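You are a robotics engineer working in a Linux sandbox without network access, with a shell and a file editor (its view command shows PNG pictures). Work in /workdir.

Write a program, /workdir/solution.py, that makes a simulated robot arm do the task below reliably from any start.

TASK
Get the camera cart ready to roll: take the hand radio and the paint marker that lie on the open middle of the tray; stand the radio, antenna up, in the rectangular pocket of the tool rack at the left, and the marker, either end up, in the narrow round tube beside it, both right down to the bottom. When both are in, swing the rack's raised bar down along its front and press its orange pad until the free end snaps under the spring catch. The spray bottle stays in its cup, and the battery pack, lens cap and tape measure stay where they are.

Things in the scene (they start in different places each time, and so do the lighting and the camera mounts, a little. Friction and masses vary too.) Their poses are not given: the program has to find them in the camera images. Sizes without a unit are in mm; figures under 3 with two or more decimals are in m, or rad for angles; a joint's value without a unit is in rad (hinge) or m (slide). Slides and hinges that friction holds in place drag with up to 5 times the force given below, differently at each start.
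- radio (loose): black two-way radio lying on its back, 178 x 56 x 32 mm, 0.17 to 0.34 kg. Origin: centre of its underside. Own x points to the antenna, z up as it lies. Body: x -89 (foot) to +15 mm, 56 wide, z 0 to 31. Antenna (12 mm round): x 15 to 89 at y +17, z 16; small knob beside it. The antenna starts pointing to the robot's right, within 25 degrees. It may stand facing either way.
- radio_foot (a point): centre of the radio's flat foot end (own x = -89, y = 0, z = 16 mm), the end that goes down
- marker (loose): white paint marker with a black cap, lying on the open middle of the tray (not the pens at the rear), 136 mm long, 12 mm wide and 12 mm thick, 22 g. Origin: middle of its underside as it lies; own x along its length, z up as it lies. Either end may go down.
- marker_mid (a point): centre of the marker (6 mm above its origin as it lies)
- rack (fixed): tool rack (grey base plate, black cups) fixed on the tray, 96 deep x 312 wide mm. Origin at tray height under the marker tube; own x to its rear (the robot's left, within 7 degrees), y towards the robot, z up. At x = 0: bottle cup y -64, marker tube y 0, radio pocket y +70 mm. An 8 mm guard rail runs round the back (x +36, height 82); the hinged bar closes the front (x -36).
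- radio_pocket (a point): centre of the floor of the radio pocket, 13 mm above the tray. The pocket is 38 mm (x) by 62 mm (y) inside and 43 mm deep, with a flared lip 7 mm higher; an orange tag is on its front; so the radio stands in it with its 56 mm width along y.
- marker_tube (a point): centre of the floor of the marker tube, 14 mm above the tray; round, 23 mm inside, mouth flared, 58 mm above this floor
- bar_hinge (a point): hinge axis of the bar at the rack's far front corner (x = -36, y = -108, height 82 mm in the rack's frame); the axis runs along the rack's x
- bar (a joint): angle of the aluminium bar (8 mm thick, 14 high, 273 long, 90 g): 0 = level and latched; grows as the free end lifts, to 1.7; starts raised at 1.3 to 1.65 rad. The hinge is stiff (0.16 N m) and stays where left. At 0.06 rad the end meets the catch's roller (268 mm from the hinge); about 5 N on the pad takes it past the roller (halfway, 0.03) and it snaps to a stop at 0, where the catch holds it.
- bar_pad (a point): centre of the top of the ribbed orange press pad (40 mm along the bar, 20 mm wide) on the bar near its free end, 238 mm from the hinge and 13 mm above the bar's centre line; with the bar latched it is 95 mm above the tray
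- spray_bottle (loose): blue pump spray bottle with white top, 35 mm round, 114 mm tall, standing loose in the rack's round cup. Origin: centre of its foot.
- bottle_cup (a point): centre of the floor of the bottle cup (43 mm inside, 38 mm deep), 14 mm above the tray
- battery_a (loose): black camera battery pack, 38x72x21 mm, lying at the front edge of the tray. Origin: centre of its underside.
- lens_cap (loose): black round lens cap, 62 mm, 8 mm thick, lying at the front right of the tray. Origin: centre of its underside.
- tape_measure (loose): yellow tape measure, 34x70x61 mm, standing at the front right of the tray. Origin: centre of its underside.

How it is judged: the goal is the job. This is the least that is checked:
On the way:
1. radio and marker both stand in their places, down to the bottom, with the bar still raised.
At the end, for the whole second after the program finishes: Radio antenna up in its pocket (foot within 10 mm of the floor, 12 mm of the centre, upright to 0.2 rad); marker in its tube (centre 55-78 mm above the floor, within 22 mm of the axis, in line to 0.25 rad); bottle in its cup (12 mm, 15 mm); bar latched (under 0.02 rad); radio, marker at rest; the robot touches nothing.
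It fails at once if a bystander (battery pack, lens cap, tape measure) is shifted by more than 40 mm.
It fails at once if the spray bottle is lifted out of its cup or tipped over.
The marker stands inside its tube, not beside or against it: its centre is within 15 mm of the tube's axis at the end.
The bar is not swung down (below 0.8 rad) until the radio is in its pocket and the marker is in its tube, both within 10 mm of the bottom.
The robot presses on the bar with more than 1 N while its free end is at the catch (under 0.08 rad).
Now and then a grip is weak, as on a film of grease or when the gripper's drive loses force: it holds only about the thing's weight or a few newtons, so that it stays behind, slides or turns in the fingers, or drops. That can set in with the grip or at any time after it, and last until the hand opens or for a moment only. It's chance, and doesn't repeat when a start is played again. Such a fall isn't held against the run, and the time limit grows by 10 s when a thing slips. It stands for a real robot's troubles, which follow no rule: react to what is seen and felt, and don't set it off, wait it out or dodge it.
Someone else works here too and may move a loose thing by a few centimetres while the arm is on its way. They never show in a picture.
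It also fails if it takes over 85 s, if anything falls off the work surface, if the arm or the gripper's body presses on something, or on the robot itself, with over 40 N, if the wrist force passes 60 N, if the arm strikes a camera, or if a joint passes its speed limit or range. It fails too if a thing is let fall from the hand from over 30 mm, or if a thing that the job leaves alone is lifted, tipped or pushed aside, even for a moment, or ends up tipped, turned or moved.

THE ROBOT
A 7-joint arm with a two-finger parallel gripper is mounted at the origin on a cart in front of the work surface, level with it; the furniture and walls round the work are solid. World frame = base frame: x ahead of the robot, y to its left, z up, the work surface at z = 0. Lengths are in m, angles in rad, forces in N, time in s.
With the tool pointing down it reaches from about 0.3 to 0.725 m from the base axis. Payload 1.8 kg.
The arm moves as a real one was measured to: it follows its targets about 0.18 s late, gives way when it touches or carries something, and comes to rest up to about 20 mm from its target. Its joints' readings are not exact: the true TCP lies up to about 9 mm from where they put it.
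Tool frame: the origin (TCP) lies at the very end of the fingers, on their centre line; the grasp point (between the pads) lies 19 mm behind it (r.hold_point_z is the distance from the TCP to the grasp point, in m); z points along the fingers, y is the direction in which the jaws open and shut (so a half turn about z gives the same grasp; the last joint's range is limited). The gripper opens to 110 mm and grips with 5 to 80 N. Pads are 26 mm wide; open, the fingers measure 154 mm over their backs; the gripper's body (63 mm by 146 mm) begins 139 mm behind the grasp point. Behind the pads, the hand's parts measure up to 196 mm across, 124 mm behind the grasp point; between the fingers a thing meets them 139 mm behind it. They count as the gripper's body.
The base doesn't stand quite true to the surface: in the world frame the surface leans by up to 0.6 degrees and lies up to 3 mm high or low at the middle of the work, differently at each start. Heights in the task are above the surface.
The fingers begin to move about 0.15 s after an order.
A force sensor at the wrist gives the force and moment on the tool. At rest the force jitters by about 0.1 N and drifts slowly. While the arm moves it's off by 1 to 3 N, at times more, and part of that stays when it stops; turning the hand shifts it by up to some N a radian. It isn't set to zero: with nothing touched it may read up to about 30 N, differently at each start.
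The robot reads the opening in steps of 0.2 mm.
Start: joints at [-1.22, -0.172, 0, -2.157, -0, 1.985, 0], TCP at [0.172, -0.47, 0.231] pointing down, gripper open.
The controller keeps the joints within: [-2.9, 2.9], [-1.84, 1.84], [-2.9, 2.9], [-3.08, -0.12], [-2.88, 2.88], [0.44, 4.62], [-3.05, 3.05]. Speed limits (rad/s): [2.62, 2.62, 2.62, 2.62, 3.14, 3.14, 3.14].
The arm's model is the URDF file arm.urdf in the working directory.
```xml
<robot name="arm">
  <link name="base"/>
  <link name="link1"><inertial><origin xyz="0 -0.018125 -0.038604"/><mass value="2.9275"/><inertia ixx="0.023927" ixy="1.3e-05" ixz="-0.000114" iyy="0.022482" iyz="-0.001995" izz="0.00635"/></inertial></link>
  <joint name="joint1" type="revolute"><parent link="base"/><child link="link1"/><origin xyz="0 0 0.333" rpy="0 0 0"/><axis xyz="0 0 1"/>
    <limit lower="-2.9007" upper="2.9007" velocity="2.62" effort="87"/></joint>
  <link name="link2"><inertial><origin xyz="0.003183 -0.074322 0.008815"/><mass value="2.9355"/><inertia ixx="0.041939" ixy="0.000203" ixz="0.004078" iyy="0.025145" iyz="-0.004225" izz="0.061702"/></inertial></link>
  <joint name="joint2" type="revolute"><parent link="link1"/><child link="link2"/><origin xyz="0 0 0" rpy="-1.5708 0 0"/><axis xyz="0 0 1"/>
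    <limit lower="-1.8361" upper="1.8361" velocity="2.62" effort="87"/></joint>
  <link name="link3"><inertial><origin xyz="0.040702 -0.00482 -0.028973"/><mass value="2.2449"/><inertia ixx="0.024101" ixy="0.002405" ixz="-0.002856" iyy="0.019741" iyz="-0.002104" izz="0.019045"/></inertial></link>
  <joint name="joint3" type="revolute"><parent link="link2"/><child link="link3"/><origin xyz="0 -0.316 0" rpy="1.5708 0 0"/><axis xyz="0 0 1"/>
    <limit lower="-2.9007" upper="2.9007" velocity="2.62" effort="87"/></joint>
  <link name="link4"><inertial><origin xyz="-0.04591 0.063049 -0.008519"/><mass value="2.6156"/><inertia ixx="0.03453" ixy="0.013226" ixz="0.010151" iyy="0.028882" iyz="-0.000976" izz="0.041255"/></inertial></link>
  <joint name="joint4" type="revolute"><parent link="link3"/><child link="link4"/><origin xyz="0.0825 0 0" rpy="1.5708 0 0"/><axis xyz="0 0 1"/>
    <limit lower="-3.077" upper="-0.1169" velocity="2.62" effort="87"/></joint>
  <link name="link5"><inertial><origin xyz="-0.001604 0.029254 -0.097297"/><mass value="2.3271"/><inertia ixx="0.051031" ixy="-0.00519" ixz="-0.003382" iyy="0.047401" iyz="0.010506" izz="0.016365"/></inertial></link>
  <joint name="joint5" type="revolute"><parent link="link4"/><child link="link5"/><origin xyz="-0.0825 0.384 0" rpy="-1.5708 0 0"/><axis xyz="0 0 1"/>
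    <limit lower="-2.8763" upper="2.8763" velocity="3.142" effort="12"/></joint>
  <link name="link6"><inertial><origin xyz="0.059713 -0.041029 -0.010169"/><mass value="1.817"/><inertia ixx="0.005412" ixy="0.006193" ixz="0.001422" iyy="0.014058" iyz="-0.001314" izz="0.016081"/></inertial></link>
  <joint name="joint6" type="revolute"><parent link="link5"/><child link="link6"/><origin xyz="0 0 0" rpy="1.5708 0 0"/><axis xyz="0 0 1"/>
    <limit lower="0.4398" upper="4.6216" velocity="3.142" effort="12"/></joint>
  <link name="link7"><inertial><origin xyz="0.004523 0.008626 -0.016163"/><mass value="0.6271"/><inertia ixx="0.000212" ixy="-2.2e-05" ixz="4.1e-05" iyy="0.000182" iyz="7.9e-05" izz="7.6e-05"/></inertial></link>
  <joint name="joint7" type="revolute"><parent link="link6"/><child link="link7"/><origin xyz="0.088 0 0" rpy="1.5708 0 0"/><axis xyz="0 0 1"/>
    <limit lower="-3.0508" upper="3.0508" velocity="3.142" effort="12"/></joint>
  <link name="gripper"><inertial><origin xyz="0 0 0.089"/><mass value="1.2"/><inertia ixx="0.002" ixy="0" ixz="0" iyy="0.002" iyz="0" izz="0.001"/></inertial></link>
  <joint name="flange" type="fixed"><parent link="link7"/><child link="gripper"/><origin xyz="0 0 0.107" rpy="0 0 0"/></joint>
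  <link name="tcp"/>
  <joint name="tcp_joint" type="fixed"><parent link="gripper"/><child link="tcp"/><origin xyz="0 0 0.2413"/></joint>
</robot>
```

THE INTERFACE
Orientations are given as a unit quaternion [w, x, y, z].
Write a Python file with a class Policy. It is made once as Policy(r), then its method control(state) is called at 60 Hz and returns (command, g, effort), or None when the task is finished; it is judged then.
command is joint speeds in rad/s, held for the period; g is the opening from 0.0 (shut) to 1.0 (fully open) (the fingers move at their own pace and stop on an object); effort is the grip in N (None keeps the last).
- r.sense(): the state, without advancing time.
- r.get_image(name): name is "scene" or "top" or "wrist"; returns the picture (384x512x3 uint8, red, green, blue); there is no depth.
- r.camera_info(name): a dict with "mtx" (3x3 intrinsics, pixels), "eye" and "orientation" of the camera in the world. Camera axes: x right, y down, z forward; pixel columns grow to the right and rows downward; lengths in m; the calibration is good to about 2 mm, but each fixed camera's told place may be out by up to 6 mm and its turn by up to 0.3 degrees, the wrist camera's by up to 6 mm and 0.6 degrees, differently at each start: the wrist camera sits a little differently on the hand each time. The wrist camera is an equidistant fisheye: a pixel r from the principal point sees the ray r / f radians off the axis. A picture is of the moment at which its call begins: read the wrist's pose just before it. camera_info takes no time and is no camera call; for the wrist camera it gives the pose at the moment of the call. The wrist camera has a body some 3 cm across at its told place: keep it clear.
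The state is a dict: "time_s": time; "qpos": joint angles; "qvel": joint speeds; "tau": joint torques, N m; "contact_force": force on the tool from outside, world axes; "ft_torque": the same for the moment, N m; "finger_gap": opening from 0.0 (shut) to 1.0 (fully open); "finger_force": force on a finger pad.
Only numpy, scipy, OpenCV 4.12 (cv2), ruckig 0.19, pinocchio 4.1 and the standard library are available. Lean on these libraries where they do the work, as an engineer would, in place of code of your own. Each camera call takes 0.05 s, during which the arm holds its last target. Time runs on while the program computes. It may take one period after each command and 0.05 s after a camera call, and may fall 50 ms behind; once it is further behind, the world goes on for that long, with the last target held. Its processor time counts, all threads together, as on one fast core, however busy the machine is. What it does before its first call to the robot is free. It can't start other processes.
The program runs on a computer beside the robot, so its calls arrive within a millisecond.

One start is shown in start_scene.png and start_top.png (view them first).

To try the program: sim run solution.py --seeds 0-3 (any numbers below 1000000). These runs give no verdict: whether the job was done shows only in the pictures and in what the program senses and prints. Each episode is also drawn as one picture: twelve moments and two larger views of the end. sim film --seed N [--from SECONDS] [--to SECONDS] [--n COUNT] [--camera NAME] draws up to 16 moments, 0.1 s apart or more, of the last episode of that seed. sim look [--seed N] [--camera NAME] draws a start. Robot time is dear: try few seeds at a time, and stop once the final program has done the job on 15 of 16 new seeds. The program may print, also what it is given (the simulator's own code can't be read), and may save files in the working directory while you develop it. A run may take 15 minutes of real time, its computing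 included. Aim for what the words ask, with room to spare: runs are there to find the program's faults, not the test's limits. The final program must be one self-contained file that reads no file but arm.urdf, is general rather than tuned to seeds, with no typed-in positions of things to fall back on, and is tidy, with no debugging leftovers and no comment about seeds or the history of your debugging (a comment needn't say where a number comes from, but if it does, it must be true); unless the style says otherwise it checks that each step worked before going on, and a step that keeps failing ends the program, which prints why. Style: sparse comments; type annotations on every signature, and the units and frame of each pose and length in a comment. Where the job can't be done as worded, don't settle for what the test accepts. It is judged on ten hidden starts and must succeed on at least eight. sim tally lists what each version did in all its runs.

```bash
cd /workdir; ls -la; sim --help; nproc; python3 -V
```

View /workdir/start_scene.png

View /workdir/start_top.png

```text
total 580
drwxr-xr-x  3 agent agent   4096 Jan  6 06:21 .
drwxr-xr-x 23 root  root    4096 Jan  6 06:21 ..
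-rw-r--r--  1 agent agent   3548 Jan  1  1970 arm.urdf
drwxr-xr-x  2 agent agent   4096 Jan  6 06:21 pics
-rw-r--r--  1 agent agent 293115 Jan  1  1970 start_scene.png
-rw-r--r--  1 agent agent 281726 Jan  1  1970 start_top.png
usage: sim [-h] {run,look,film,tally} ...

positional arguments:
  {run,look,film,tally}

options:
  -h, --help            show this help message and exit
4
Python 3.13.15
```

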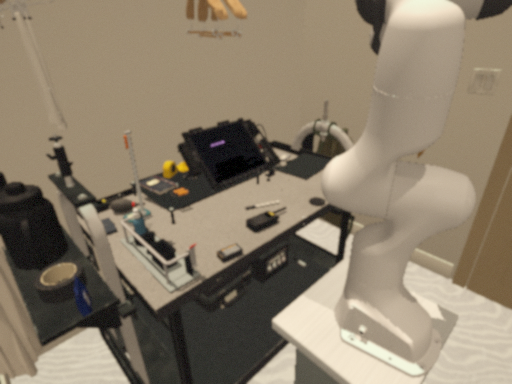

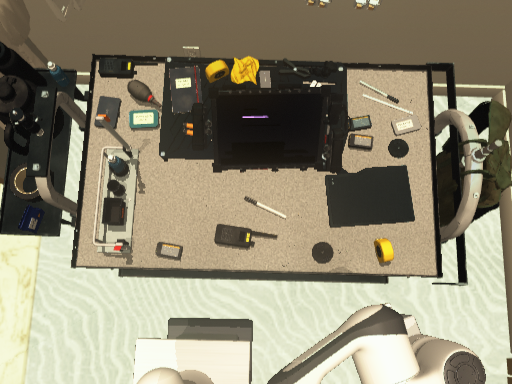

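```bash
cd /workdir; ls pics; for c in run look film tally; do sim $c --help; done; sim tally
python3 -c "
import cv2
for n in ['top','scene']:
    i=cv2.imread(f'start_{n}.png'); cv2.imwrite(f'/tmp/{n}3.png',cv2.resize(i,None,fx=3,fy=3,interpolation=cv2.INTER_CUBIC))
"; python3 -c "import matplotlib; print(matplotlib.__version__)"; pip list 2>/dev/null
```

View /tmp/top3.png

View /tmp/scene3.png

```text
usage: sim run [-h] [--seeds SEEDS] [--film] program

positional arguments:
  program

options:
  -h, --help     show this help message and exit
  --seeds SEEDS
  --film
usage: sim look [-h] [--seed SEED] [--camera CAMERA]

options:
  -h, --help       show this help message and exit
  --seed SEED
  --camera CAMERA
usage: sim film [-h] [--seed SEED] [--from START] [--to STOP] [--n N]
                [--camera CAMERA]

options:
  -h, --help       show this help message and exit
  --seed SEED
  --from START
  --to STOP
  --n N
  --camera CAMERA
usage: sim tally [-h] [program]

positional arguments:
  program

options:
  -h, --help  show this help message and exit
no runs yet
Traceback (most recent call last):
  File "<string>", line 1, in <module>
    import matplotlib; print(matplotlib.__version__)
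    ^^^^^^^^^^^^^^^^^
ModuleNotFoundError: No module named 'matplotlib'
```

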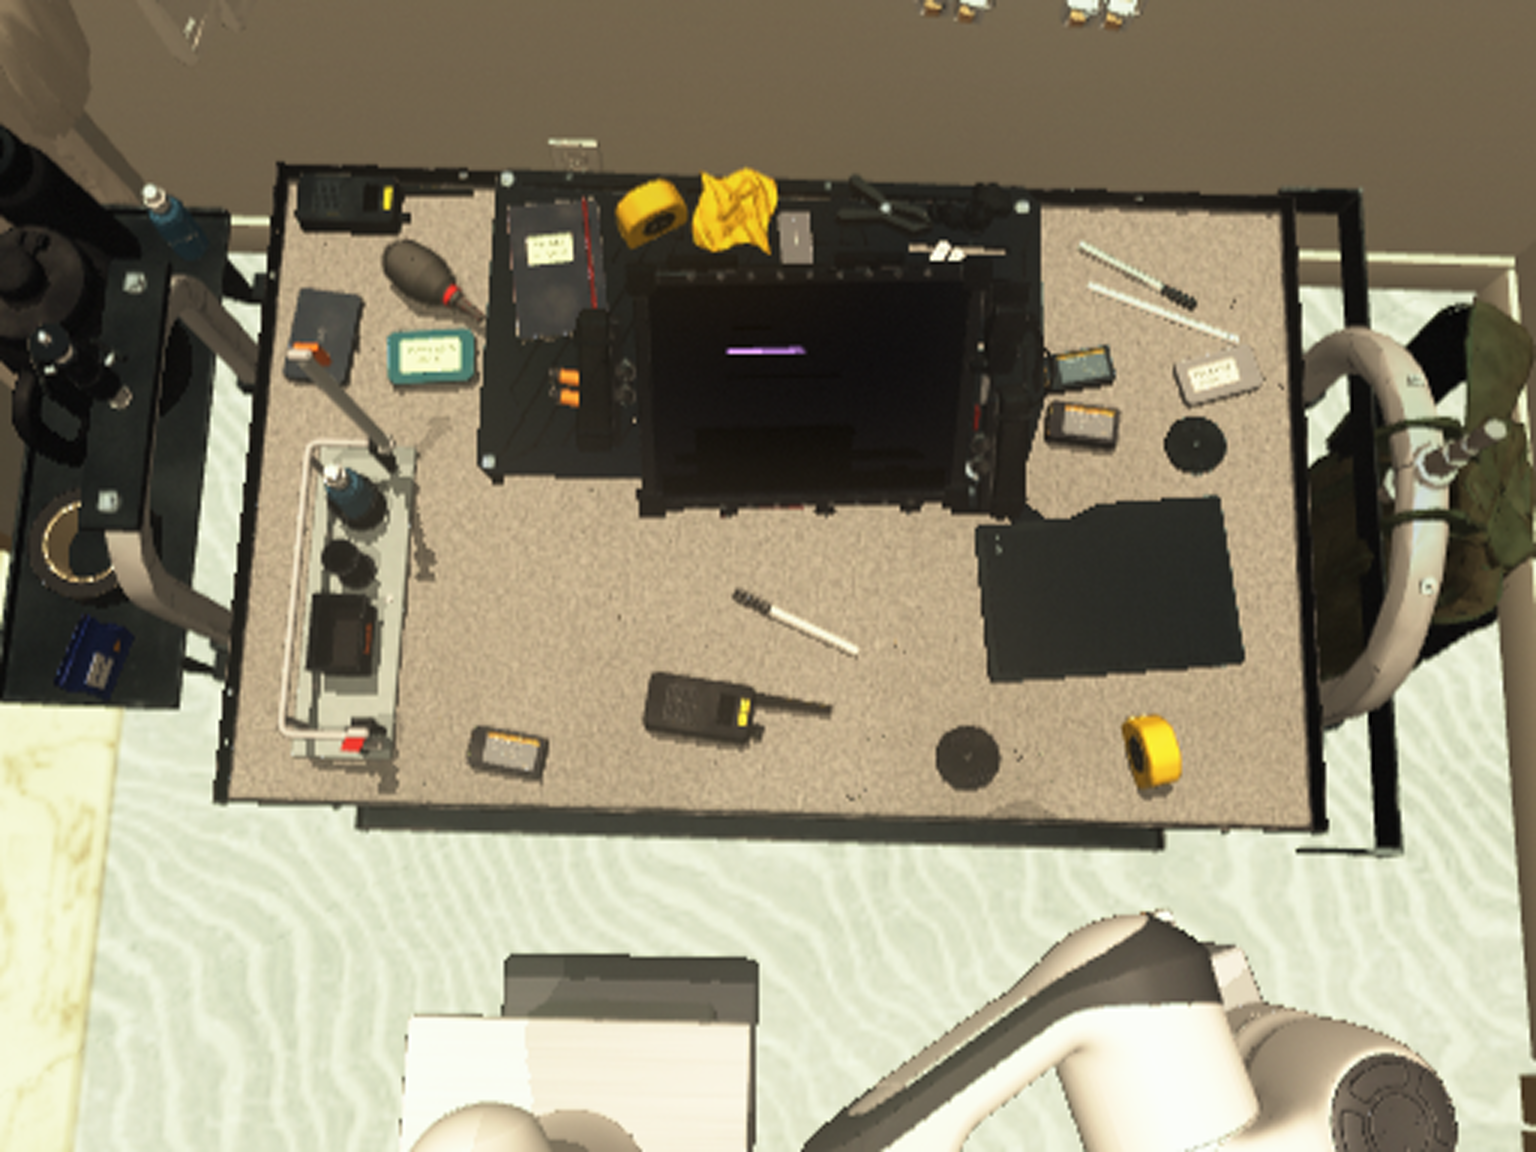

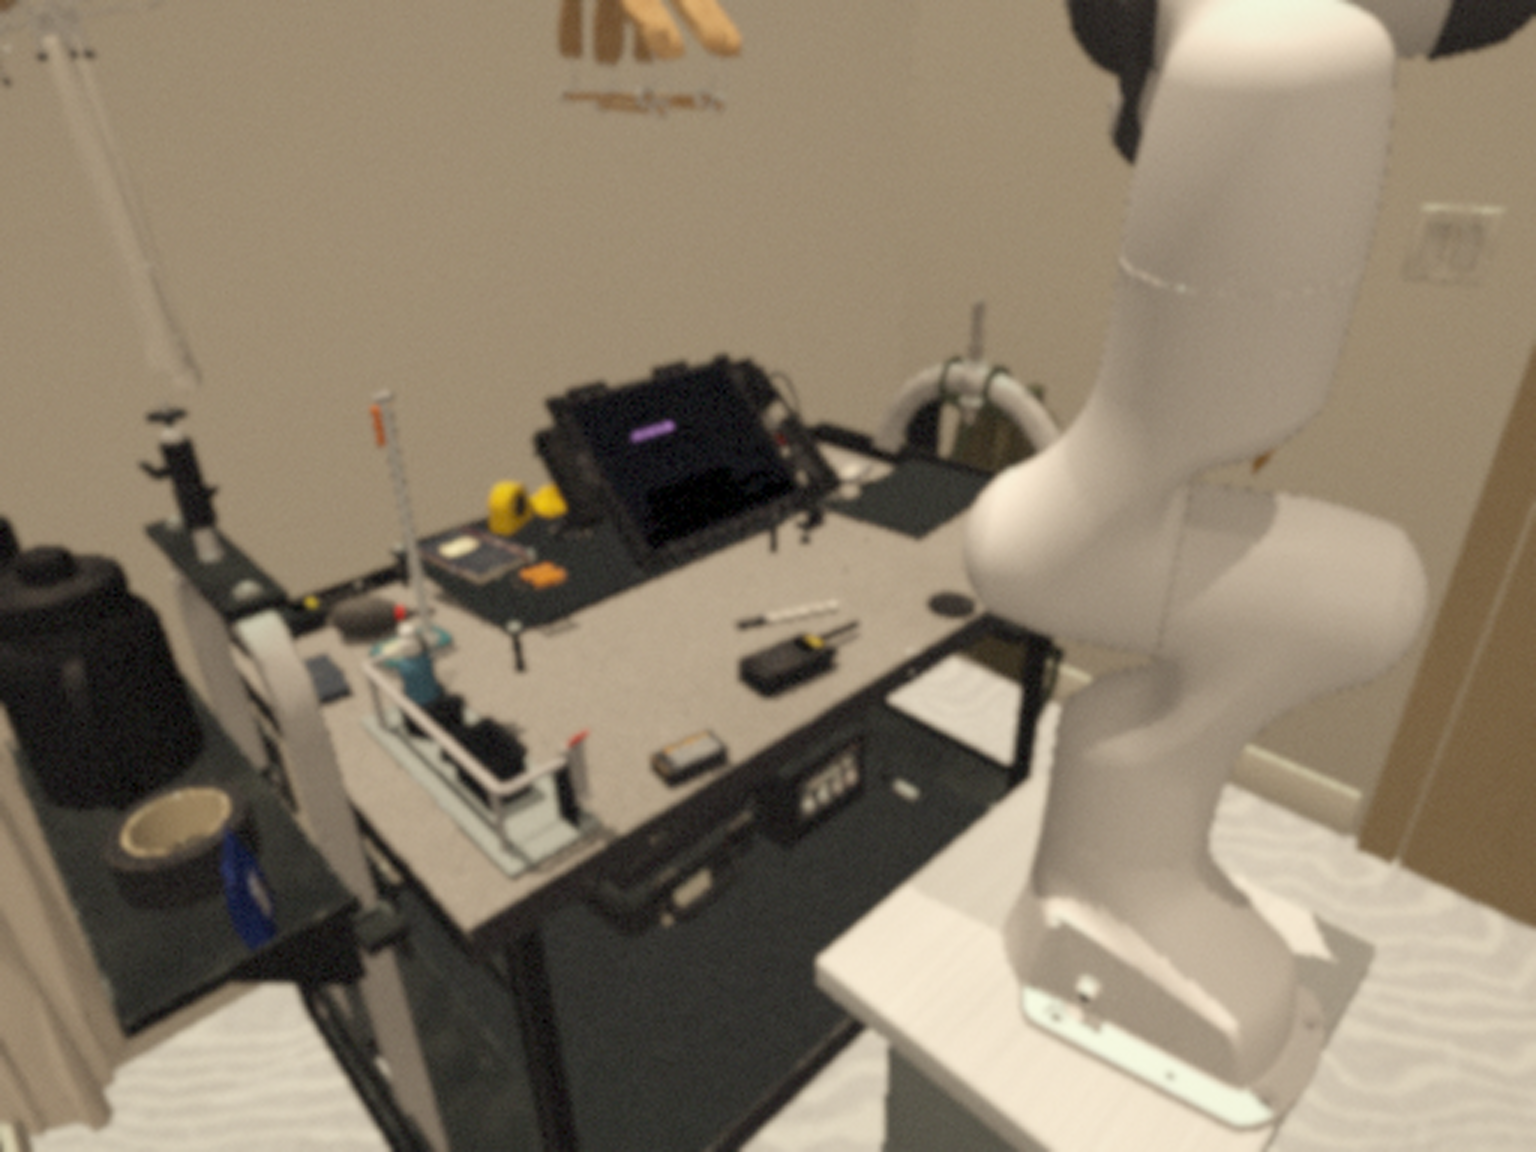

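```bash
cd /workdir; mkdir -p dev data; cat > dev/probe0.py <<'E'
import numpy as np, cv2, pickle, time, os
class Policy:
    def __init__(s,r):
        s.r=r
        d={'state':r.sense()}
        for n in ['top','scene','wrist']:
            d[n+'_info']=r.camera_info(n); d[n]=r.get_image(n)
        print({k:v for k,v in d.items() if k not in('top','scene','wrist')}, r.hold_point_z, [a for a in dir(r) if a[0]!='_'], os.getcwd())
        pickle.dump(d,open(f'data/s_{time.time():.3f}.pkl','wb'))
    def control(s,st): return None
E
sim run dev/probe0.py --seeds 0-5; ls data pics
```

```text
seed 0: ran (1.45 s)
  peaks (forces smoothed over 0.04 s; joint_speed as a share of its limit): {'wrist_N': 0.05, 'joint_speed': 0.0}
  printed:
    {'state': {'time_s': 0.0, 'qpos': array([-1.22001185e+00, -1.70684473e-01,  2.29086453e-05, -2.15790008e+00,
           -2.17513225e-08,  1.98513102e+00,  2.25682501e-05]), 'qvel': array([-0.00264444, -0.00129616, -0.00183042, -0.00013588,  0.00127602,
            0.00407833,  0.00102697]), 'tau': array([ -0.04999008, -27.07079063,  -0.22197814,  25.37965684,
             0.74325024,   2.69792152,   0.07327313]), 'contact_force': array([  6.85397995,  13.21121906, -22.13120693]), 'ft_torque': array([ 0.41782969, -0.01840812,  0.11616003]), 'finger_force': 0.0, 'finger_gap': 1.0004524886877828}, 'top_info': {'mtx': array([[475.93346729,   0.        , 252.46932398],
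           [  0.        , 475.93346729, 196.21492193],
           [  0.        ,   0.        ,   1.        ]]), 'eye': array([ 0.29935543, -0.13660614,  1.37693459]), 'orientation': array([-0.06929998,  0.70461737, -0.70301773,  0.06691752])}, 'scene_info': {'mtx': array([[316.05936883,   0.        , 253.92552513],
           [  0.        , 316.05936883, 190.0644428 ],
           [  0.        ,   0.        ,   1.        ]]), 'eye': array([-0.20631623,  0.51708057,  0.58179742]), 'orientation': array([ 0.21586674, -0.32539038,  0.78666865, -0.47819984])}, 'wrist_info': {'mtx': array([[297.31863964,   0.        , 255.22088095],
           [  0.        , 297.31863964, 191.17728158],
           [  0.        ,   0.        ,   1.        ]]), 'eye': array([ 0.17325718, -0.54197676,  0.45148772]), 'orientation': array([-0.0182182 , -0.17363539,  0.97918142,  0.10354994])}} 0.0189 ['PlanningError', 'camera_info', 'get_image', 'hold_point_z', 'sense'] /workdir
seed 1: ran (1.45 s)
  peaks (forces smoothed over 0.04 s; joint_speed as a share of its limit): {'wrist_N': 0.04, 'joint_speed': 0.0}
  printed:
    {'state': {'time_s': 0.0, 'qpos': array([-1.21999746e+00, -1.70679476e-01,  2.73810561e-06, -2.15791963e+00,
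            4.13069473e-06,  1.98516639e+00, -6.16470048e-06]), 'qvel': array([-0.00210548, -0.00055004,  0.00255811,  0.00190003,  0.00147742,
            0.00227491,  0.0012495 ]), 'tau': array([  0.21481489, -27.15146272,   0.08901281,  25.36561649,
             0.76298767,   2.69028447,   0.07307779]), 'contact_force': array([  1.9778317 , -12.56764015,  -5.7061025 ]), 'ft_torque': array([ 0.03060745, -0.01395368,  0.0218687 ]), 'finger_force': 0.0, 'finger_gap': 1.0004524886877828}, 'top_info': {'mtx': array([[475.93346729,   0.        , 252.46932398],
           [  0.        , 475.93346729, 196.21492193],
           [  0.        ,   0.        ,   1.        ]]), 'eye': array([ 0.31024163, -0.13888254,  1.37147726]), 'orientation': array([ 0.05460517, -0.69821856,  0.71138377, -0.05867073])}, 'scene_info': {'mtx': array([[316.05936883,   0.        , 253.92552513],
           [  0.        , 316.05936883, 190.0644428 ],
           [  0.        ,   0.        ,   1.        ]]), 'eye': array([-0.1854372 ,  0.53901075,  0.58348147]), 'orientation': array([ 0.21307796, -0.34789385,  0.77796309, -0.47785048])}, 'wrist_info': {'mtx': array([[297.31863964,   0.        , 255.22088095],
           [  0.        , 297.31863964, 191.17728158],
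           [  0.        ,   0.        ,   1.        ]]), 'eye': array([ 0.17325465, -0.54197498,  0.45148665]), 'orientation': array([-0.01821813, -0.17363521,  0.97918146,  0.10354989])}} 0.0189 ['PlanningError', 'camera_info', 'get_image', 'hold_point_z', 'sense'] /workdir
seed 2: ran (1.45 s)
  peaks (forces smoothed over 0.04 s; joint_speed as a share of its limit): {'wrist_N': 0.07, 'joint_speed': 0.0}
  printed:
    {'state': {'time_s': 0.0, 'qpos': array([-1.21997796e+00, -1.70669098e-01,  1.19967720e-05, -2.15790053e+00,
           -1.18105281e-05,  1.98518130e+00,  3.68549742e-06]), 'qvel': array([ 0.00176147,  0.00069051,  0.0017586 , -0.00226748,  0.00109132,
            0.00097811,  0.00061508]), 'tau': array([ -0.11227928, -27.05193467,  -0.29945656,  25.38340151,
             0.74085142,   2.7002101 ,   0.06819438]), 'contact_force': array([ -0.5121158 ,  -4.81125232, -18.98521806]), 'ft_torque': array([ 0.11530309, -0.28085653,  0.06651046]), 'finger_force': 0.0, 'finger_gap': 1.0004524886877828}, 'top_info': {'mtx': array([[475.93346729,   0.        , 252.46932398],
           [  0.        , 475.93346729, 196.21492193],
           [  0.        ,   0.        ,   1.        ]]), 'eye': array([ 0.28270543, -0.15685715,  1.39744124]), 'orientation': array([ 0.07142202, -0.6931266 ,  0.71452908, -0.06263064])}, 'scene_info': {'mtx': array([[316.05936883,   0.        , 253.92552513],
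           [  0.        , 316.05936883, 190.0644428 ],
           [  0.        ,   0.        ,   1.        ]]), 'eye': array([-0.21211164,  0.51594895,  0.58657114]), 'orientation': array([ 0.212385  , -0.34270204,  0.78102026, -0.47692272])}, 'wrist_info': {'mtx': array([[297.31863964,   0.        , 255.22088095],
           [  0.        , 297.31863964, 191.17728158],
           [  0.        ,   0.        ,   1.        ]]), 'eye': array([ 0.17325585, -0.54198179,  0.45148204]), 'orientation': array([-0.01821809, -0.17363533,  0.97918144,  0.10354995])}} 0.0189 ['PlanningError', 'camera_info', 'get_image', 'hold_point_z', 'sense'] /workdir
seed 3: ran (1.45 s)
  peaks (forces smoothed over 0.04 s; joint_speed as a share of its limit): {'wrist_N': 0.07, 'joint_speed': 0.0}
  printed:
    {'state': {'time_s': 0.0, 'qpos': array([-1.21999205e+00, -1.70692455e-01, -2.52800299e-06, -2.15791651e+00,
            2.34818038e-05,  1.98515883e+00,  8.11922952e-06]), 'qvel': array([ 3.48907490e-04,  1.64547808e-03, -9.37572191e-05, -1.18120222e-03,
           -1.53028839e-04, -1.20284694e-03,  3.27460110e-04]), 'tau': array([ -0.27194689, -27.24152106,  -0.48811826,  25.33489174,
             0.72782987,   2.68278424,   0.07474295]), 'contact_force': array([ 6.22755983, -0.0305399 ,  0.57083366]), 'ft_torque': array([-0.00768428, -0.08498231,  0.04361315]), 'finger_force': 0.0, 'finger_gap': 1.0004524886877828}, 'top_info': {'mtx': array([[475.93346729,   0.        , 252.46932398],
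           [  0.        , 475.93346729, 196.21492193],
           [  0.        ,   0.        ,   1.        ]]), 'eye': array([ 0.28660662, -0.1515886 ,  1.38861676]), 'orientation': array([ 0.0679124 , -0.69947123,  0.70862132, -0.06311675])}, 'scene_info': {'mtx': array([[316.05936883,   0.        , 253.92552513],
           [  0.        , 316.05936883, 190.0644428 ],
           [  0.        ,   0.        ,   1.        ]]), 'eye': array([-0.20732149,  0.53000403,  0.58033086]), 'orientation': array([ 0.21258134, -0.35212595,  0.77213988, -0.48437226])}, 'wrist_info': {'mtx': array([[297.31863964,   0.        , 255.22088095],
           [  0.        , 297.31863964, 191.17728158],
           [  0.        ,   0.        ,   1.        ]]), 'eye': array([ 0.17325489, -0.54197277,  0.45148947]), 'orientation': array([-0.01821792, -0.17363541,  0.97918158,  0.10354844])}} 0.0189 ['PlanningError', 'camera_info', 'get_image', 'hold_point_z', 'sense'] /workdir
seed 4: ran (1.45 s)
  peaks (forces smoothed over 0.04 s; joint_speed as a share of its limit): {'wrist_N': 0.05, 'joint_speed': 0.0}
  printed:
    {'state': {'time_s': 0.0, 'qpos': array([-1.21999396e+00, -1.70684728e-01,  7.92174735e-06, -2.15790100e+00,
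            6.89747058e-06,  1.98515756e+00, -2.32038162e-05]), 'qvel': array([-7.95696456e-04, -1.90180956e-03, -1.13834871e-03,  9.15967344e-05,
            1.13085927e-03, -1.95244122e-04,  4.10522915e-05]), 'tau': array([ 1.67313945e-01, -2.72173106e+01,  2.63641638e-02,  2.53482568e+01,
            7.54012695e-01,  2.68904821e+00,  6.70592381e-02]), 'contact_force': array([-15.4927569 ,  -1.29078006,  -4.68920208]), 'ft_torque': array([-0.06109525,  0.41832009,  0.13213191]), 'finger_force': 0.0, 'finger_gap': 1.0004524886877828}, 'top_info': {'mtx': array([[475.93346729,   0.        , 252.46932398],
           [  0.        , 475.93346729, 196.21492193],
           [  0.        ,   0.        ,   1.        ]]), 'eye': array([ 0.30911967, -0.13901276,  1.37061076]), 'orientation': array([ 0.0639389 , -0.69260042,  0.71510554, -0.06957405])}, 'scene_info': {'mtx': array([[316.05936883,   0.        , 253.92552513],
           [  0.        , 316.05936883, 190.0644428 ],
           [  0.        ,   0.        ,   1.        ]]), 'eye': array([-0.19149107,  0.54355881,  0.6056872 ]), 'orientation': array([ 0.20334068, -0.3463732 ,  0.78181579, -0.47690905])}, 'wrist_info': {'mtx': array([[297.31863964,   0.        , 255.22088095],
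           [  0.        , 297.31863964, 191.17728158],
           [  0.        ,   0.        ,   1.        ]]), 'eye': array([ 0.1732536 , -0.54197234,  0.45148747]), 'orientation': array([-0.01821804, -0.17363537,  0.9791815 ,  0.10354923])}} 0.0189 ['PlanningError', 'camera_info', 'get_image', 'hold_point_z', 'sense'] /workdir
seed 5: ran (1.45 s)
  peaks (forces smoothed over 0.04 s; joint_speed as a share of its limit): {'wrist_N': 0.07, 'joint_speed': 0.0}
  printed:
    {'state': {'time_s': 0.0, 'qpos': array([-1.21999083e+00, -1.70677496e-01,  4.11257622e-06, -2.15791963e+00,
            9.70182358e-06,  1.98514479e+00, -2.76847194e-05]), 'qvel': array([-1.28409769e-03, -2.30228951e-03,  9.67285742e-04, -5.34734036e-06,
            1.08715663e-03, -3.06685379e-03, -1.67575613e-03]), 'tau': array([ -0.07629148, -26.99199234,  -0.25694014,  25.39122616,
             0.7405966 ,   2.70577326,   0.07508099]), 'contact_force': array([  3.03891126, -15.54476673,  -3.03378183]), 'ft_torque': array([-1.04908266, -0.11086822, -0.46532264]), 'finger_force': 0.0, 'finger_gap': 1.0004524886877828}, 'top_info': {'mtx': array([[475.93346729,   0.        , 252.46932398],
           [  0.        , 475.93346729, 196.21492193],
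           [  0.        ,   0.        ,   1.        ]]), 'eye': array([ 0.27576298, -0.15323611,  1.39544131]), 'orientation': array([ 0.0734137 , -0.68964313,  0.71722658, -0.06774075])}, 'scene_info': {'mtx': array([[316.05936883,   0.        , 253.92552513],
           [  0.        , 316.05936883, 190.0644428 ],
           [  0.        ,   0.        ,   1.        ]]), 'eye': array([-0.19940766,  0.54299342,  0.58176978]), 'orientation': array([ 0.22456741, -0.33910116,  0.77307966, -0.48675222])}, 'wrist_info': {'mtx': array([[297.31863964,   0.        , 255.22088095],
           [  0.        , 297.31863964, 191.17728158],
           [  0.        ,   0.        ,   1.        ]]), 'eye': array([ 0.17325757, -0.54198337,  0.45148254]), 'orientation': array([-0.01821814, -0.17363531,  0.97918141,  0.10355021])}} 0.0189 ['PlanningError', 'camera_info', 'get_image', 'hold_point_z', 'sense'] /workdir
6 run
data:
s_1799216571.440.pkl
s_1799216572.074.pkl
s_1799216572.127.pkl
s_1799216576.145.pkl
s_1799216584.444.pkl
s_1799216585.264.pkl

pics:
```

```bash
cd /workdir; cat > dev/v0.py <<'E'
import numpy as np, cv2, pickle, glob
from scipy.spatial.transform import Rotation as Ro
import pinocchio as pin
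def R(q): return Ro.from_quat(q,scalar_first=True).as_matrix()
def ortho(img,info,z,x0=0.25,x1=0.85,y0=-0.65,y1=0.5,res=0.0015):
    xs=np.arange(x1,x0,-res); ys=np.arange(y1,y0,-res)
    X,Y=np.meshgrid(xs,ys,indexing='ij'); P=np.stack([X,Y,0*X+z],-1)
    c=(P-info['eye'])@R(info['orientation']); K=info['mtx']
    u=K[0,0]*c[...,0]/c[...,2]+K[0,2]; v=K[1,1]*c[...,1]/c[...,2]+K[1,2]
    o=cv2.remap(img[...,::-1].copy(),u.astype('f4'),v.astype('f4'),cv2.INTER_CUBIC)
    for x in np.arange(0.3,x1,0.1):
        cv2.putText(o,f'{x:.1f}',(0,int((x1-x)/res)),0,.4,(0,0,255)); cv2.line(o,(0,int((x1-x)/res)),(30,int((x1-x)/res)),(0,0,255))
    for y in np.arange(-.6,y1,0.1):
        cv2.putText(o,f'{y:.1f}',(int((y1-y)/res),10),0,.4,(0,0,255)); cv2.line(o,(int((y1-y)/res),0),(int((y1-y)/res),30),(0,0,255))
    return o
if __name__=='__main__':
    D=[pickle.load(open(f,'rb')) for f in sorted(glob.glob('data/s_*'))]
    O=[ortho(d['top'],d['top_info'],0) for d in D]
    cv2.imwrite('/tmp/a.png',np.vstack([np.hstack(O[i:i+2]) for i in (0,2,4)]))
    cv2.imwrite('/tmp/b.png',np.vstack([np.hstack([d['wrist'][...,::-1] for d in D[:3]]),np.hstack([d['scene'][...,::-1] for d in D[:3]])]))
    m=pin.buildModelFromUrdf('arm.urdf'); da=m.createData()
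    d=D[0]; pin.framesForwardKinematics(m,da,d['state']['qpos']); T=da.oMf[m.getFrameId('tcp')]
    print(T); print(T.rotation.T@(d['wrist_info']['eye']-T.translation)); print(T.rotation.T@R(d['wrist_info']['orientation']))
E
python3 dev/v0.py
```

View /tmp/a.png

View /tmp/b.png

```text
  R =
    0.343635    -0.939103 -0.000682333
   -0.939101    -0.343635   0.00194947
 -0.00206523 -2.91273e-05    -0.999998
  p =   0.17165 -0.469036  0.230064

[ 0.06858893  0.02354989 -0.2215687 ]
[[ 1.90688308e-04 -9.78321444e-01 -2.07092048e-01]
 [ 9.99999950e-01  2.38850869e-04 -2.07562910e-04]
 [ 2.52527361e-04 -2.07091998e-01  9.78321440e-01]]
```

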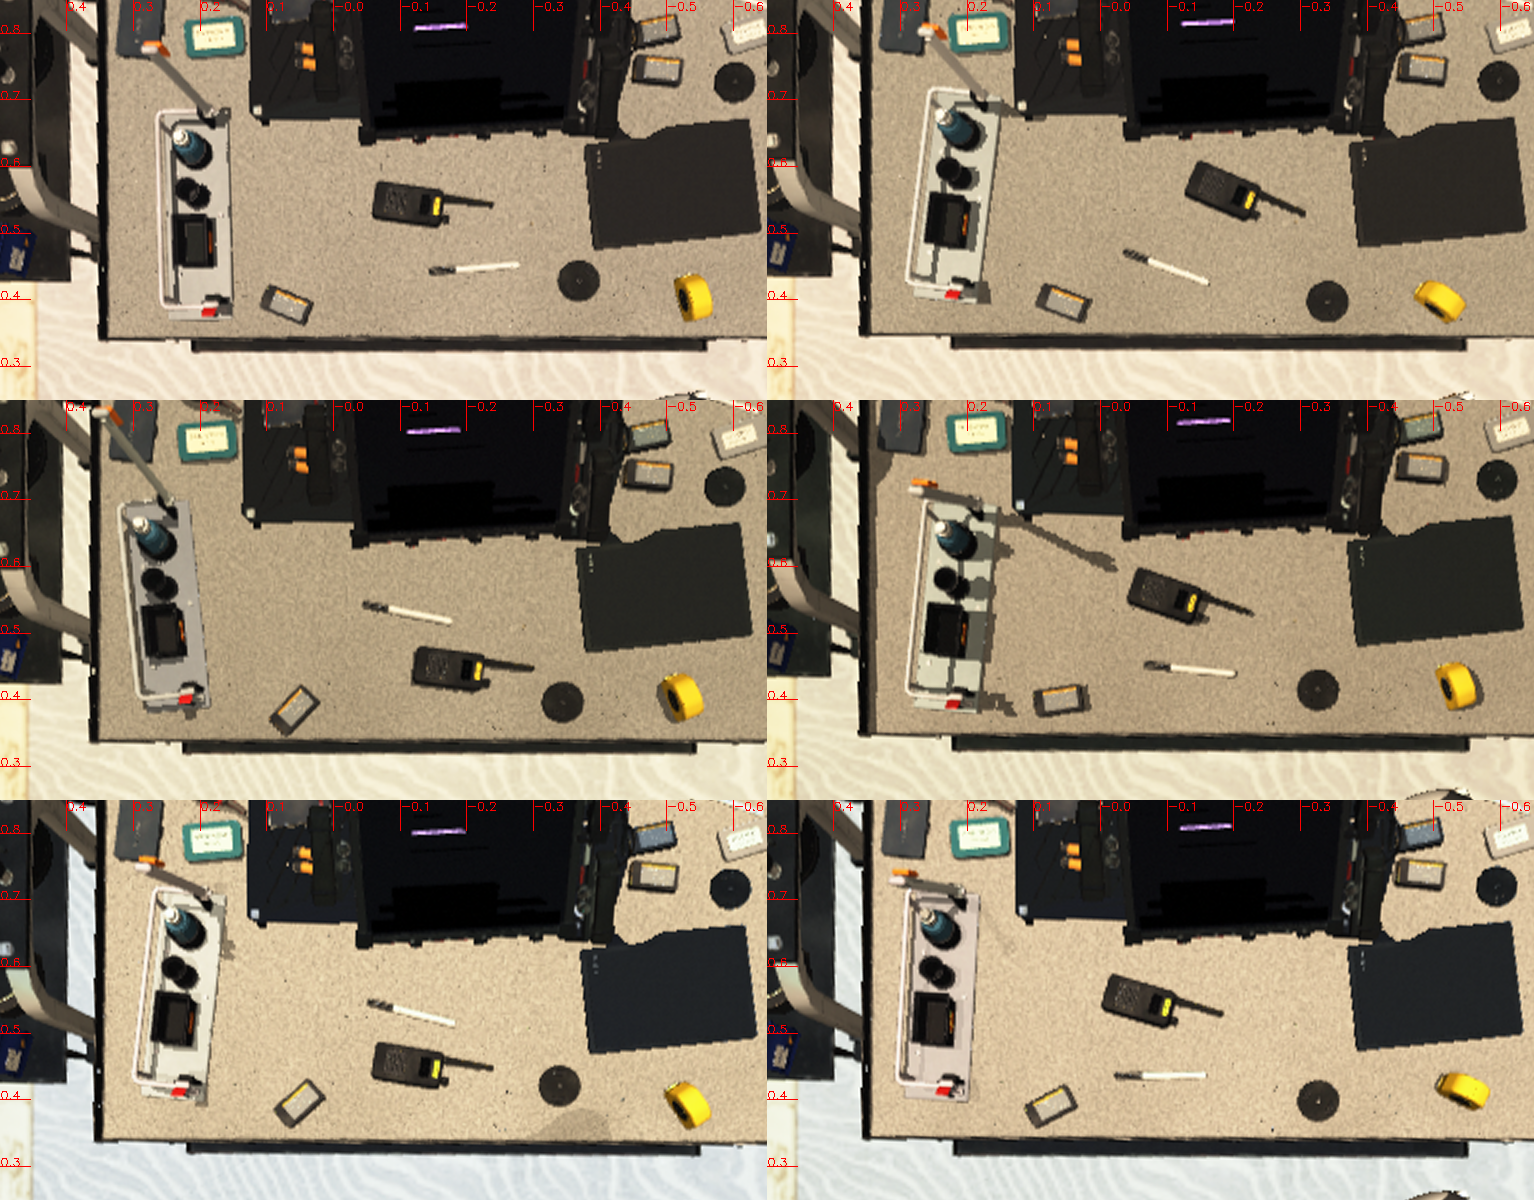

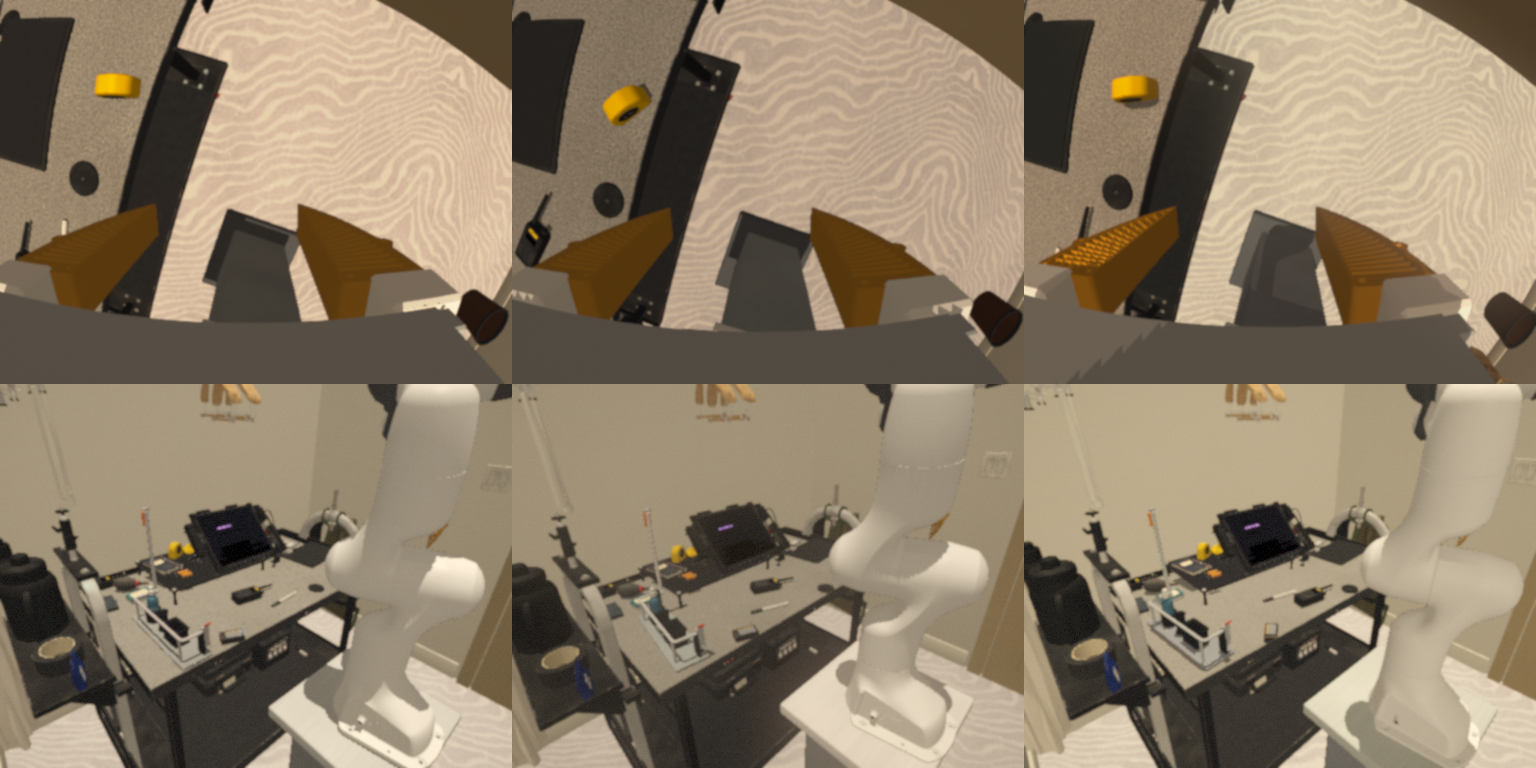

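```bash
cd /workdir; cat > dev/kin.py <<'E'
import numpy as np, pinocchio as pin
from scipy.spatial.transform import Rotation as Ro
m=pin.buildModelFromUrdf('arm.urdf'); da=m.createData(); F=m.getFrameId('tcp')
LO=np.array([-2.9,-1.84,-2.9,-3.08,-2.88,.44,-3.05]);HI=np.array([2.9,1.84,2.9,-.12,2.88,4.62,3.05])
def fk(q):
    pin.framesForwardKinematics(m,da,q); return da.oMf[F].copy()
def ik(T,q,n=200):
    q=np.array(q,float)
    for i in range(n):
        C=fk(q); e=np.r_[T.translation-C.translation,pin.log3(T.rotation@C.rotation.T)]
        J=pin.computeFrameJacobian(m,da,q,F,pin.LOCAL_WORLD_ALIGNED)
        Ji=J.T@np.linalg.inv(J@J.T+1e-4*np.eye(6))
        z=np.zeros(7); z[2]=-0.3*q[2]
        d=Ji@e+(np.eye(7)-Ji@J)@z*(i<n-5)
        q=np.clip(q+d*min(1,.3/abs(d).max()),LO+.05,HI-.05)
    return q,np.linalg.norm(e)
def tool(p,az,tilt,up):
    z=np.array([np.sin(tilt)*np.cos(az),np.sin(tilt)*np.sin(az),-np.cos(tilt)])
    x=np.array([np.cos(tilt)*np.cos(az),np.cos(tilt)*np.sin(az),np.sin(tilt)])*up
    return pin.SE3(np.c_[x,np.cross(z,x),z],np.array(p,float))
if __name__=='__main__':
  np.set_printoptions(precision=2,suppress=True)
  for name,p,az,t,up in [('pick',[.55,-.2,.01],90,45,1),('pick',[.55,-.2,.01],115,45,1),('pick',[.55,-.2,.01],65,45,1),('pick',[.42,-.2,.01],115,45,1),('pick',[.42,-.05,.01],65,45,1),('place',[.49,.21,.08],90,45,-1),('place',[.58,.23,.11],70,45,-1),('bar',[.72,.2,.32],70,45,-1),('bar',[.72,.2,.32],90,60,-1),('bar',[.72,.2,.32],60,60,-1),('bar',[.72,.2,.32],90,0,-1),('press',[.43,.18,.1],90,0,-1)]:
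    q,e=ik(tool(p,np.radians(az),np.radians(t),up),[-.3,.3,0,-2,0,2.3,-1.8*up]); print(name,p,az,t,q,round(e,4), da.oMi[4].translation, da.oMi[6].translation)
E
python3 dev/kin.py
cat > dev/probe1.py <<'E'
import sys; sys.path.insert(0,'/workdir/dev')
import numpy as np, pickle, time
from kin import *
class Policy:
    def __init__(s,r):
        s.r=r; s.st=r.sense(); s.qt=s.st['qpos'].copy(); s.g=1.0; s.log=[]; s.im=[]; s.gen=s.run()
    def control(s,st):
        s.st=st
        return next(s.gen,None)
    def step(s,q):
        v=(q-s.qt)*60; s.qt=q.copy(); s.log.append((s.st,q.copy())); yield v,s.g,20.
    def go(s,q,T,wait=1.0):
        q0=s.qt.copy(); n=int(T*60)
        for i in range(1,n+1):
            u=i/n; yield from s.step(q0+(q-q0)*(10*u**3-15*u**4+6*u**5))
        for i in range(int(wait*60)): yield from s.step(q)
    def snap(s,names=('wrist',)):
        for n in names:
            st=s.r.sense(); s.im.append(dict(name=n,st=st,info=s.r.camera_info(n),img=s.r.get_image(n)))
    def run(s):
        s.snap(('top','scene','wrist'))
        d=np.radians
        for p,az,t,up,T,g in [([.45,-.2,.25],0,0,1,2.5,1),([.45,-.05,.25],0,25,1,1.5,.7),([.48,-.15,.12],90,45,1,2.5,.5),([.48,-.05,.12],90,45,1,1,.11),([.48,0,.14],90,45,-1,3,0),([.49,.12,.14],90,45,-1,1.5,1),([.49,.2,.17],90,45,-1,1.,1),([.52,.17,.2],70,30,-1,1.2,1),([.43,.2,.16],90,0,-1,1.8,1),([.42,.22,.16],0,20,1,2,1),([.45,.12,.16],45,30,1,2,1),([.45,.0,.2],0,0,1,2,1)]:
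            seed=s.qt.copy(); seed[6]=-up*d(az)
            q,e=ik(tool(p,d(az),d(t),up),seed,40); s.g=g
            yield from s.go(q,T)
            s.snap(('wrist','scene','top') if len(s.im) in(5,8,12) else ('wrist',))
            print(np.round(q-s.st['qpos'],4),np.round(fk(s.st['qpos']).translation-p,4),s.st['contact_force'].round(1))
        pickle.dump((s.log,s.im),open('data/p1.pkl','wb'))
E
sim run dev/probe1.py --seeds 0
```

```text
pick [0.55, -0.2, 0.01] 90 45 [-0.67  0.82  0.   -1.44  0.59  1.68 -2.49] 0.0 [ 0.22 -0.18  0.49] [ 0.5  -0.4   0.31]
pick [0.55, -0.2, 0.01] 115 45 [-0.59  1.17  0.   -0.78  0.39  1.28 -2.61] 0.0 [ 0.27 -0.18  0.38] [ 0.59 -0.39  0.31]
pick [0.55, -0.2, 0.01] 65 45 [-0.71  0.58  0.   -1.89  0.86  2.02 -2.42] 0.0 [ 0.18 -0.16  0.55] [ 0.41 -0.36  0.3 ]
pick [0.42, -0.2, 0.01] 115 45 [-0.68  0.72  0.   -1.6   0.32  1.59 -2.81] 0.0 [ 0.21 -0.17  0.52] [ 0.47 -0.38  0.32]
pick [0.42, -0.05, 0.01] 65 45 [-0.6   0.17  0.   -2.56  1.06  2.22 -2.63] 0.0 [ 0.11 -0.08  0.63] [ 0.3  -0.21  0.31]
place [0.49, 0.21, 0.08] 90 45 [ 0.02  0.17  0.   -2.35  1.05  2.19  0.81] 0.0 [0.13 0.   0.63] [0.43 0.01 0.37]
place [0.58, 0.23, 0.11] 70 45 [ 0.12  0.16  0.   -2.29  1.26  2.42  1.03] 0.0 [0.13 0.02 0.63] [0.44 0.05 0.39]
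bar [0.72, 0.2, 0.32] 70 45 [-0.    0.27  0.   -1.64  0.85  2.05  1.56] 0.0 [ 0.16 -0.    0.62] [ 0.55 -0.    0.57]
bar [0.72, 0.2, 0.32] 90 60 [-0.14  0.62  0.   -1.23  1.03  1.59  1.26] 0.0 [ 0.25 -0.03  0.54] [ 0.64 -0.09  0.52]
bar [0.72, 0.2, 0.32] 60 60 [-0.02  0.15  0.   -1.94  1.28  2.23  1.29] 0.0 [ 0.13 -0.    0.63] [ 0.5  -0.01  0.52]
bar [0.72, 0.2, 0.32] 90 0 [ 0.27  0.9   0.   -0.36 -0.    1.26  1.84] 0.0231 [0.26 0.07 0.51] [0.61 0.17 0.66]
press [0.43, 0.18, 0.1] 90 0 [ 0.4  -0.12  0.   -2.46 -0.    2.34  1.97] 0.0 [0.04 0.02 0.66] [0.35 0.15 0.45]
seed 0: ran (36.35 s)
  peaks (forces smoothed over 0.04 s; joint_speed as a share of its limit): {'wrist_N': 1.34, 'joint_speed': 0.63}
  printed:
    [ 0.0037 -0.0121 -0.0048  0.0097  0.0006 -0.0317 -0.0164] [ 0.0055 -0.0022 -0.0078] [  4.9  12.4 -22.4]
    [ 0.0091 -0.0192 -0.0031 -0.0151  0.0198  0.0221  0.0057] [-0.0031 -0.0053 -0.0047] [  5.1  12.4 -22.9]
    [-0.0075  0.0102 -0.0021  0.0194  0.0214 -0.0339 -0.0166] [-0.0024 -0.0029 -0.0077] [  5.2  10.3 -23.2]
    [-0.0055 -0.0253  0.0017 -0.0256  0.0223  0.0121  0.0076] [-0.0017 -0.0022 -0.0057] [  5.4  10.4 -23.6]
    [ 0.0035 -0.0281  0.0015 -0.0266  0.0246  0.0155  0.0089] [-0.0025 -0.0058 -0.0061] [  7.2  12.5 -21.1]
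    [ 0.0025 -0.0287  0.0016 -0.025   0.0252  0.0144  0.0072] [-0.0012 -0.0041 -0.0068] [  7.1  12.8 -21.1]
    [ 0.0006 -0.0262  0.0013 -0.022   0.0258  0.0134  0.0042] [-0.0011 -0.0026 -0.0068] [  7.5  12.9 -21. ]
    [ 0.0067 -0.0235  0.0013 -0.018  -0.0137  0.0209  0.021 ] [ 0.0007  0.0019 -0.0035] [  7.9  12.8 -21.4]
    [ 0.0048 -0.0114  0.001   0.0108 -0.0175 -0.0296  0.0196] [ 0.0021  0.0024 -0.0076] [  7.4  13.1 -22.2]
    [ 0.0007 -0.0264  0.0038 -0.0198 -0.0122  0.0184 -0.0076] [ 0.0005 -0.0024 -0.0055] [  5.1  12.4 -22.7]
    [-0.0026 -0.0277 -0.0001 -0.0183  0.027   0.0142 -0.0284] [-0.0009  0.0022 -0.0059] [  4.9  11.4 -23. ]
    [-0.018   0.0075  0.0189  0.0224 -0.0156 -0.0321  0.0155] [ 0.0018  0.0048 -0.0042] [  5.   12.5 -22.1]
seed 0 drawn, picture: /workdir/pics/film_7_0.png
1 run
```

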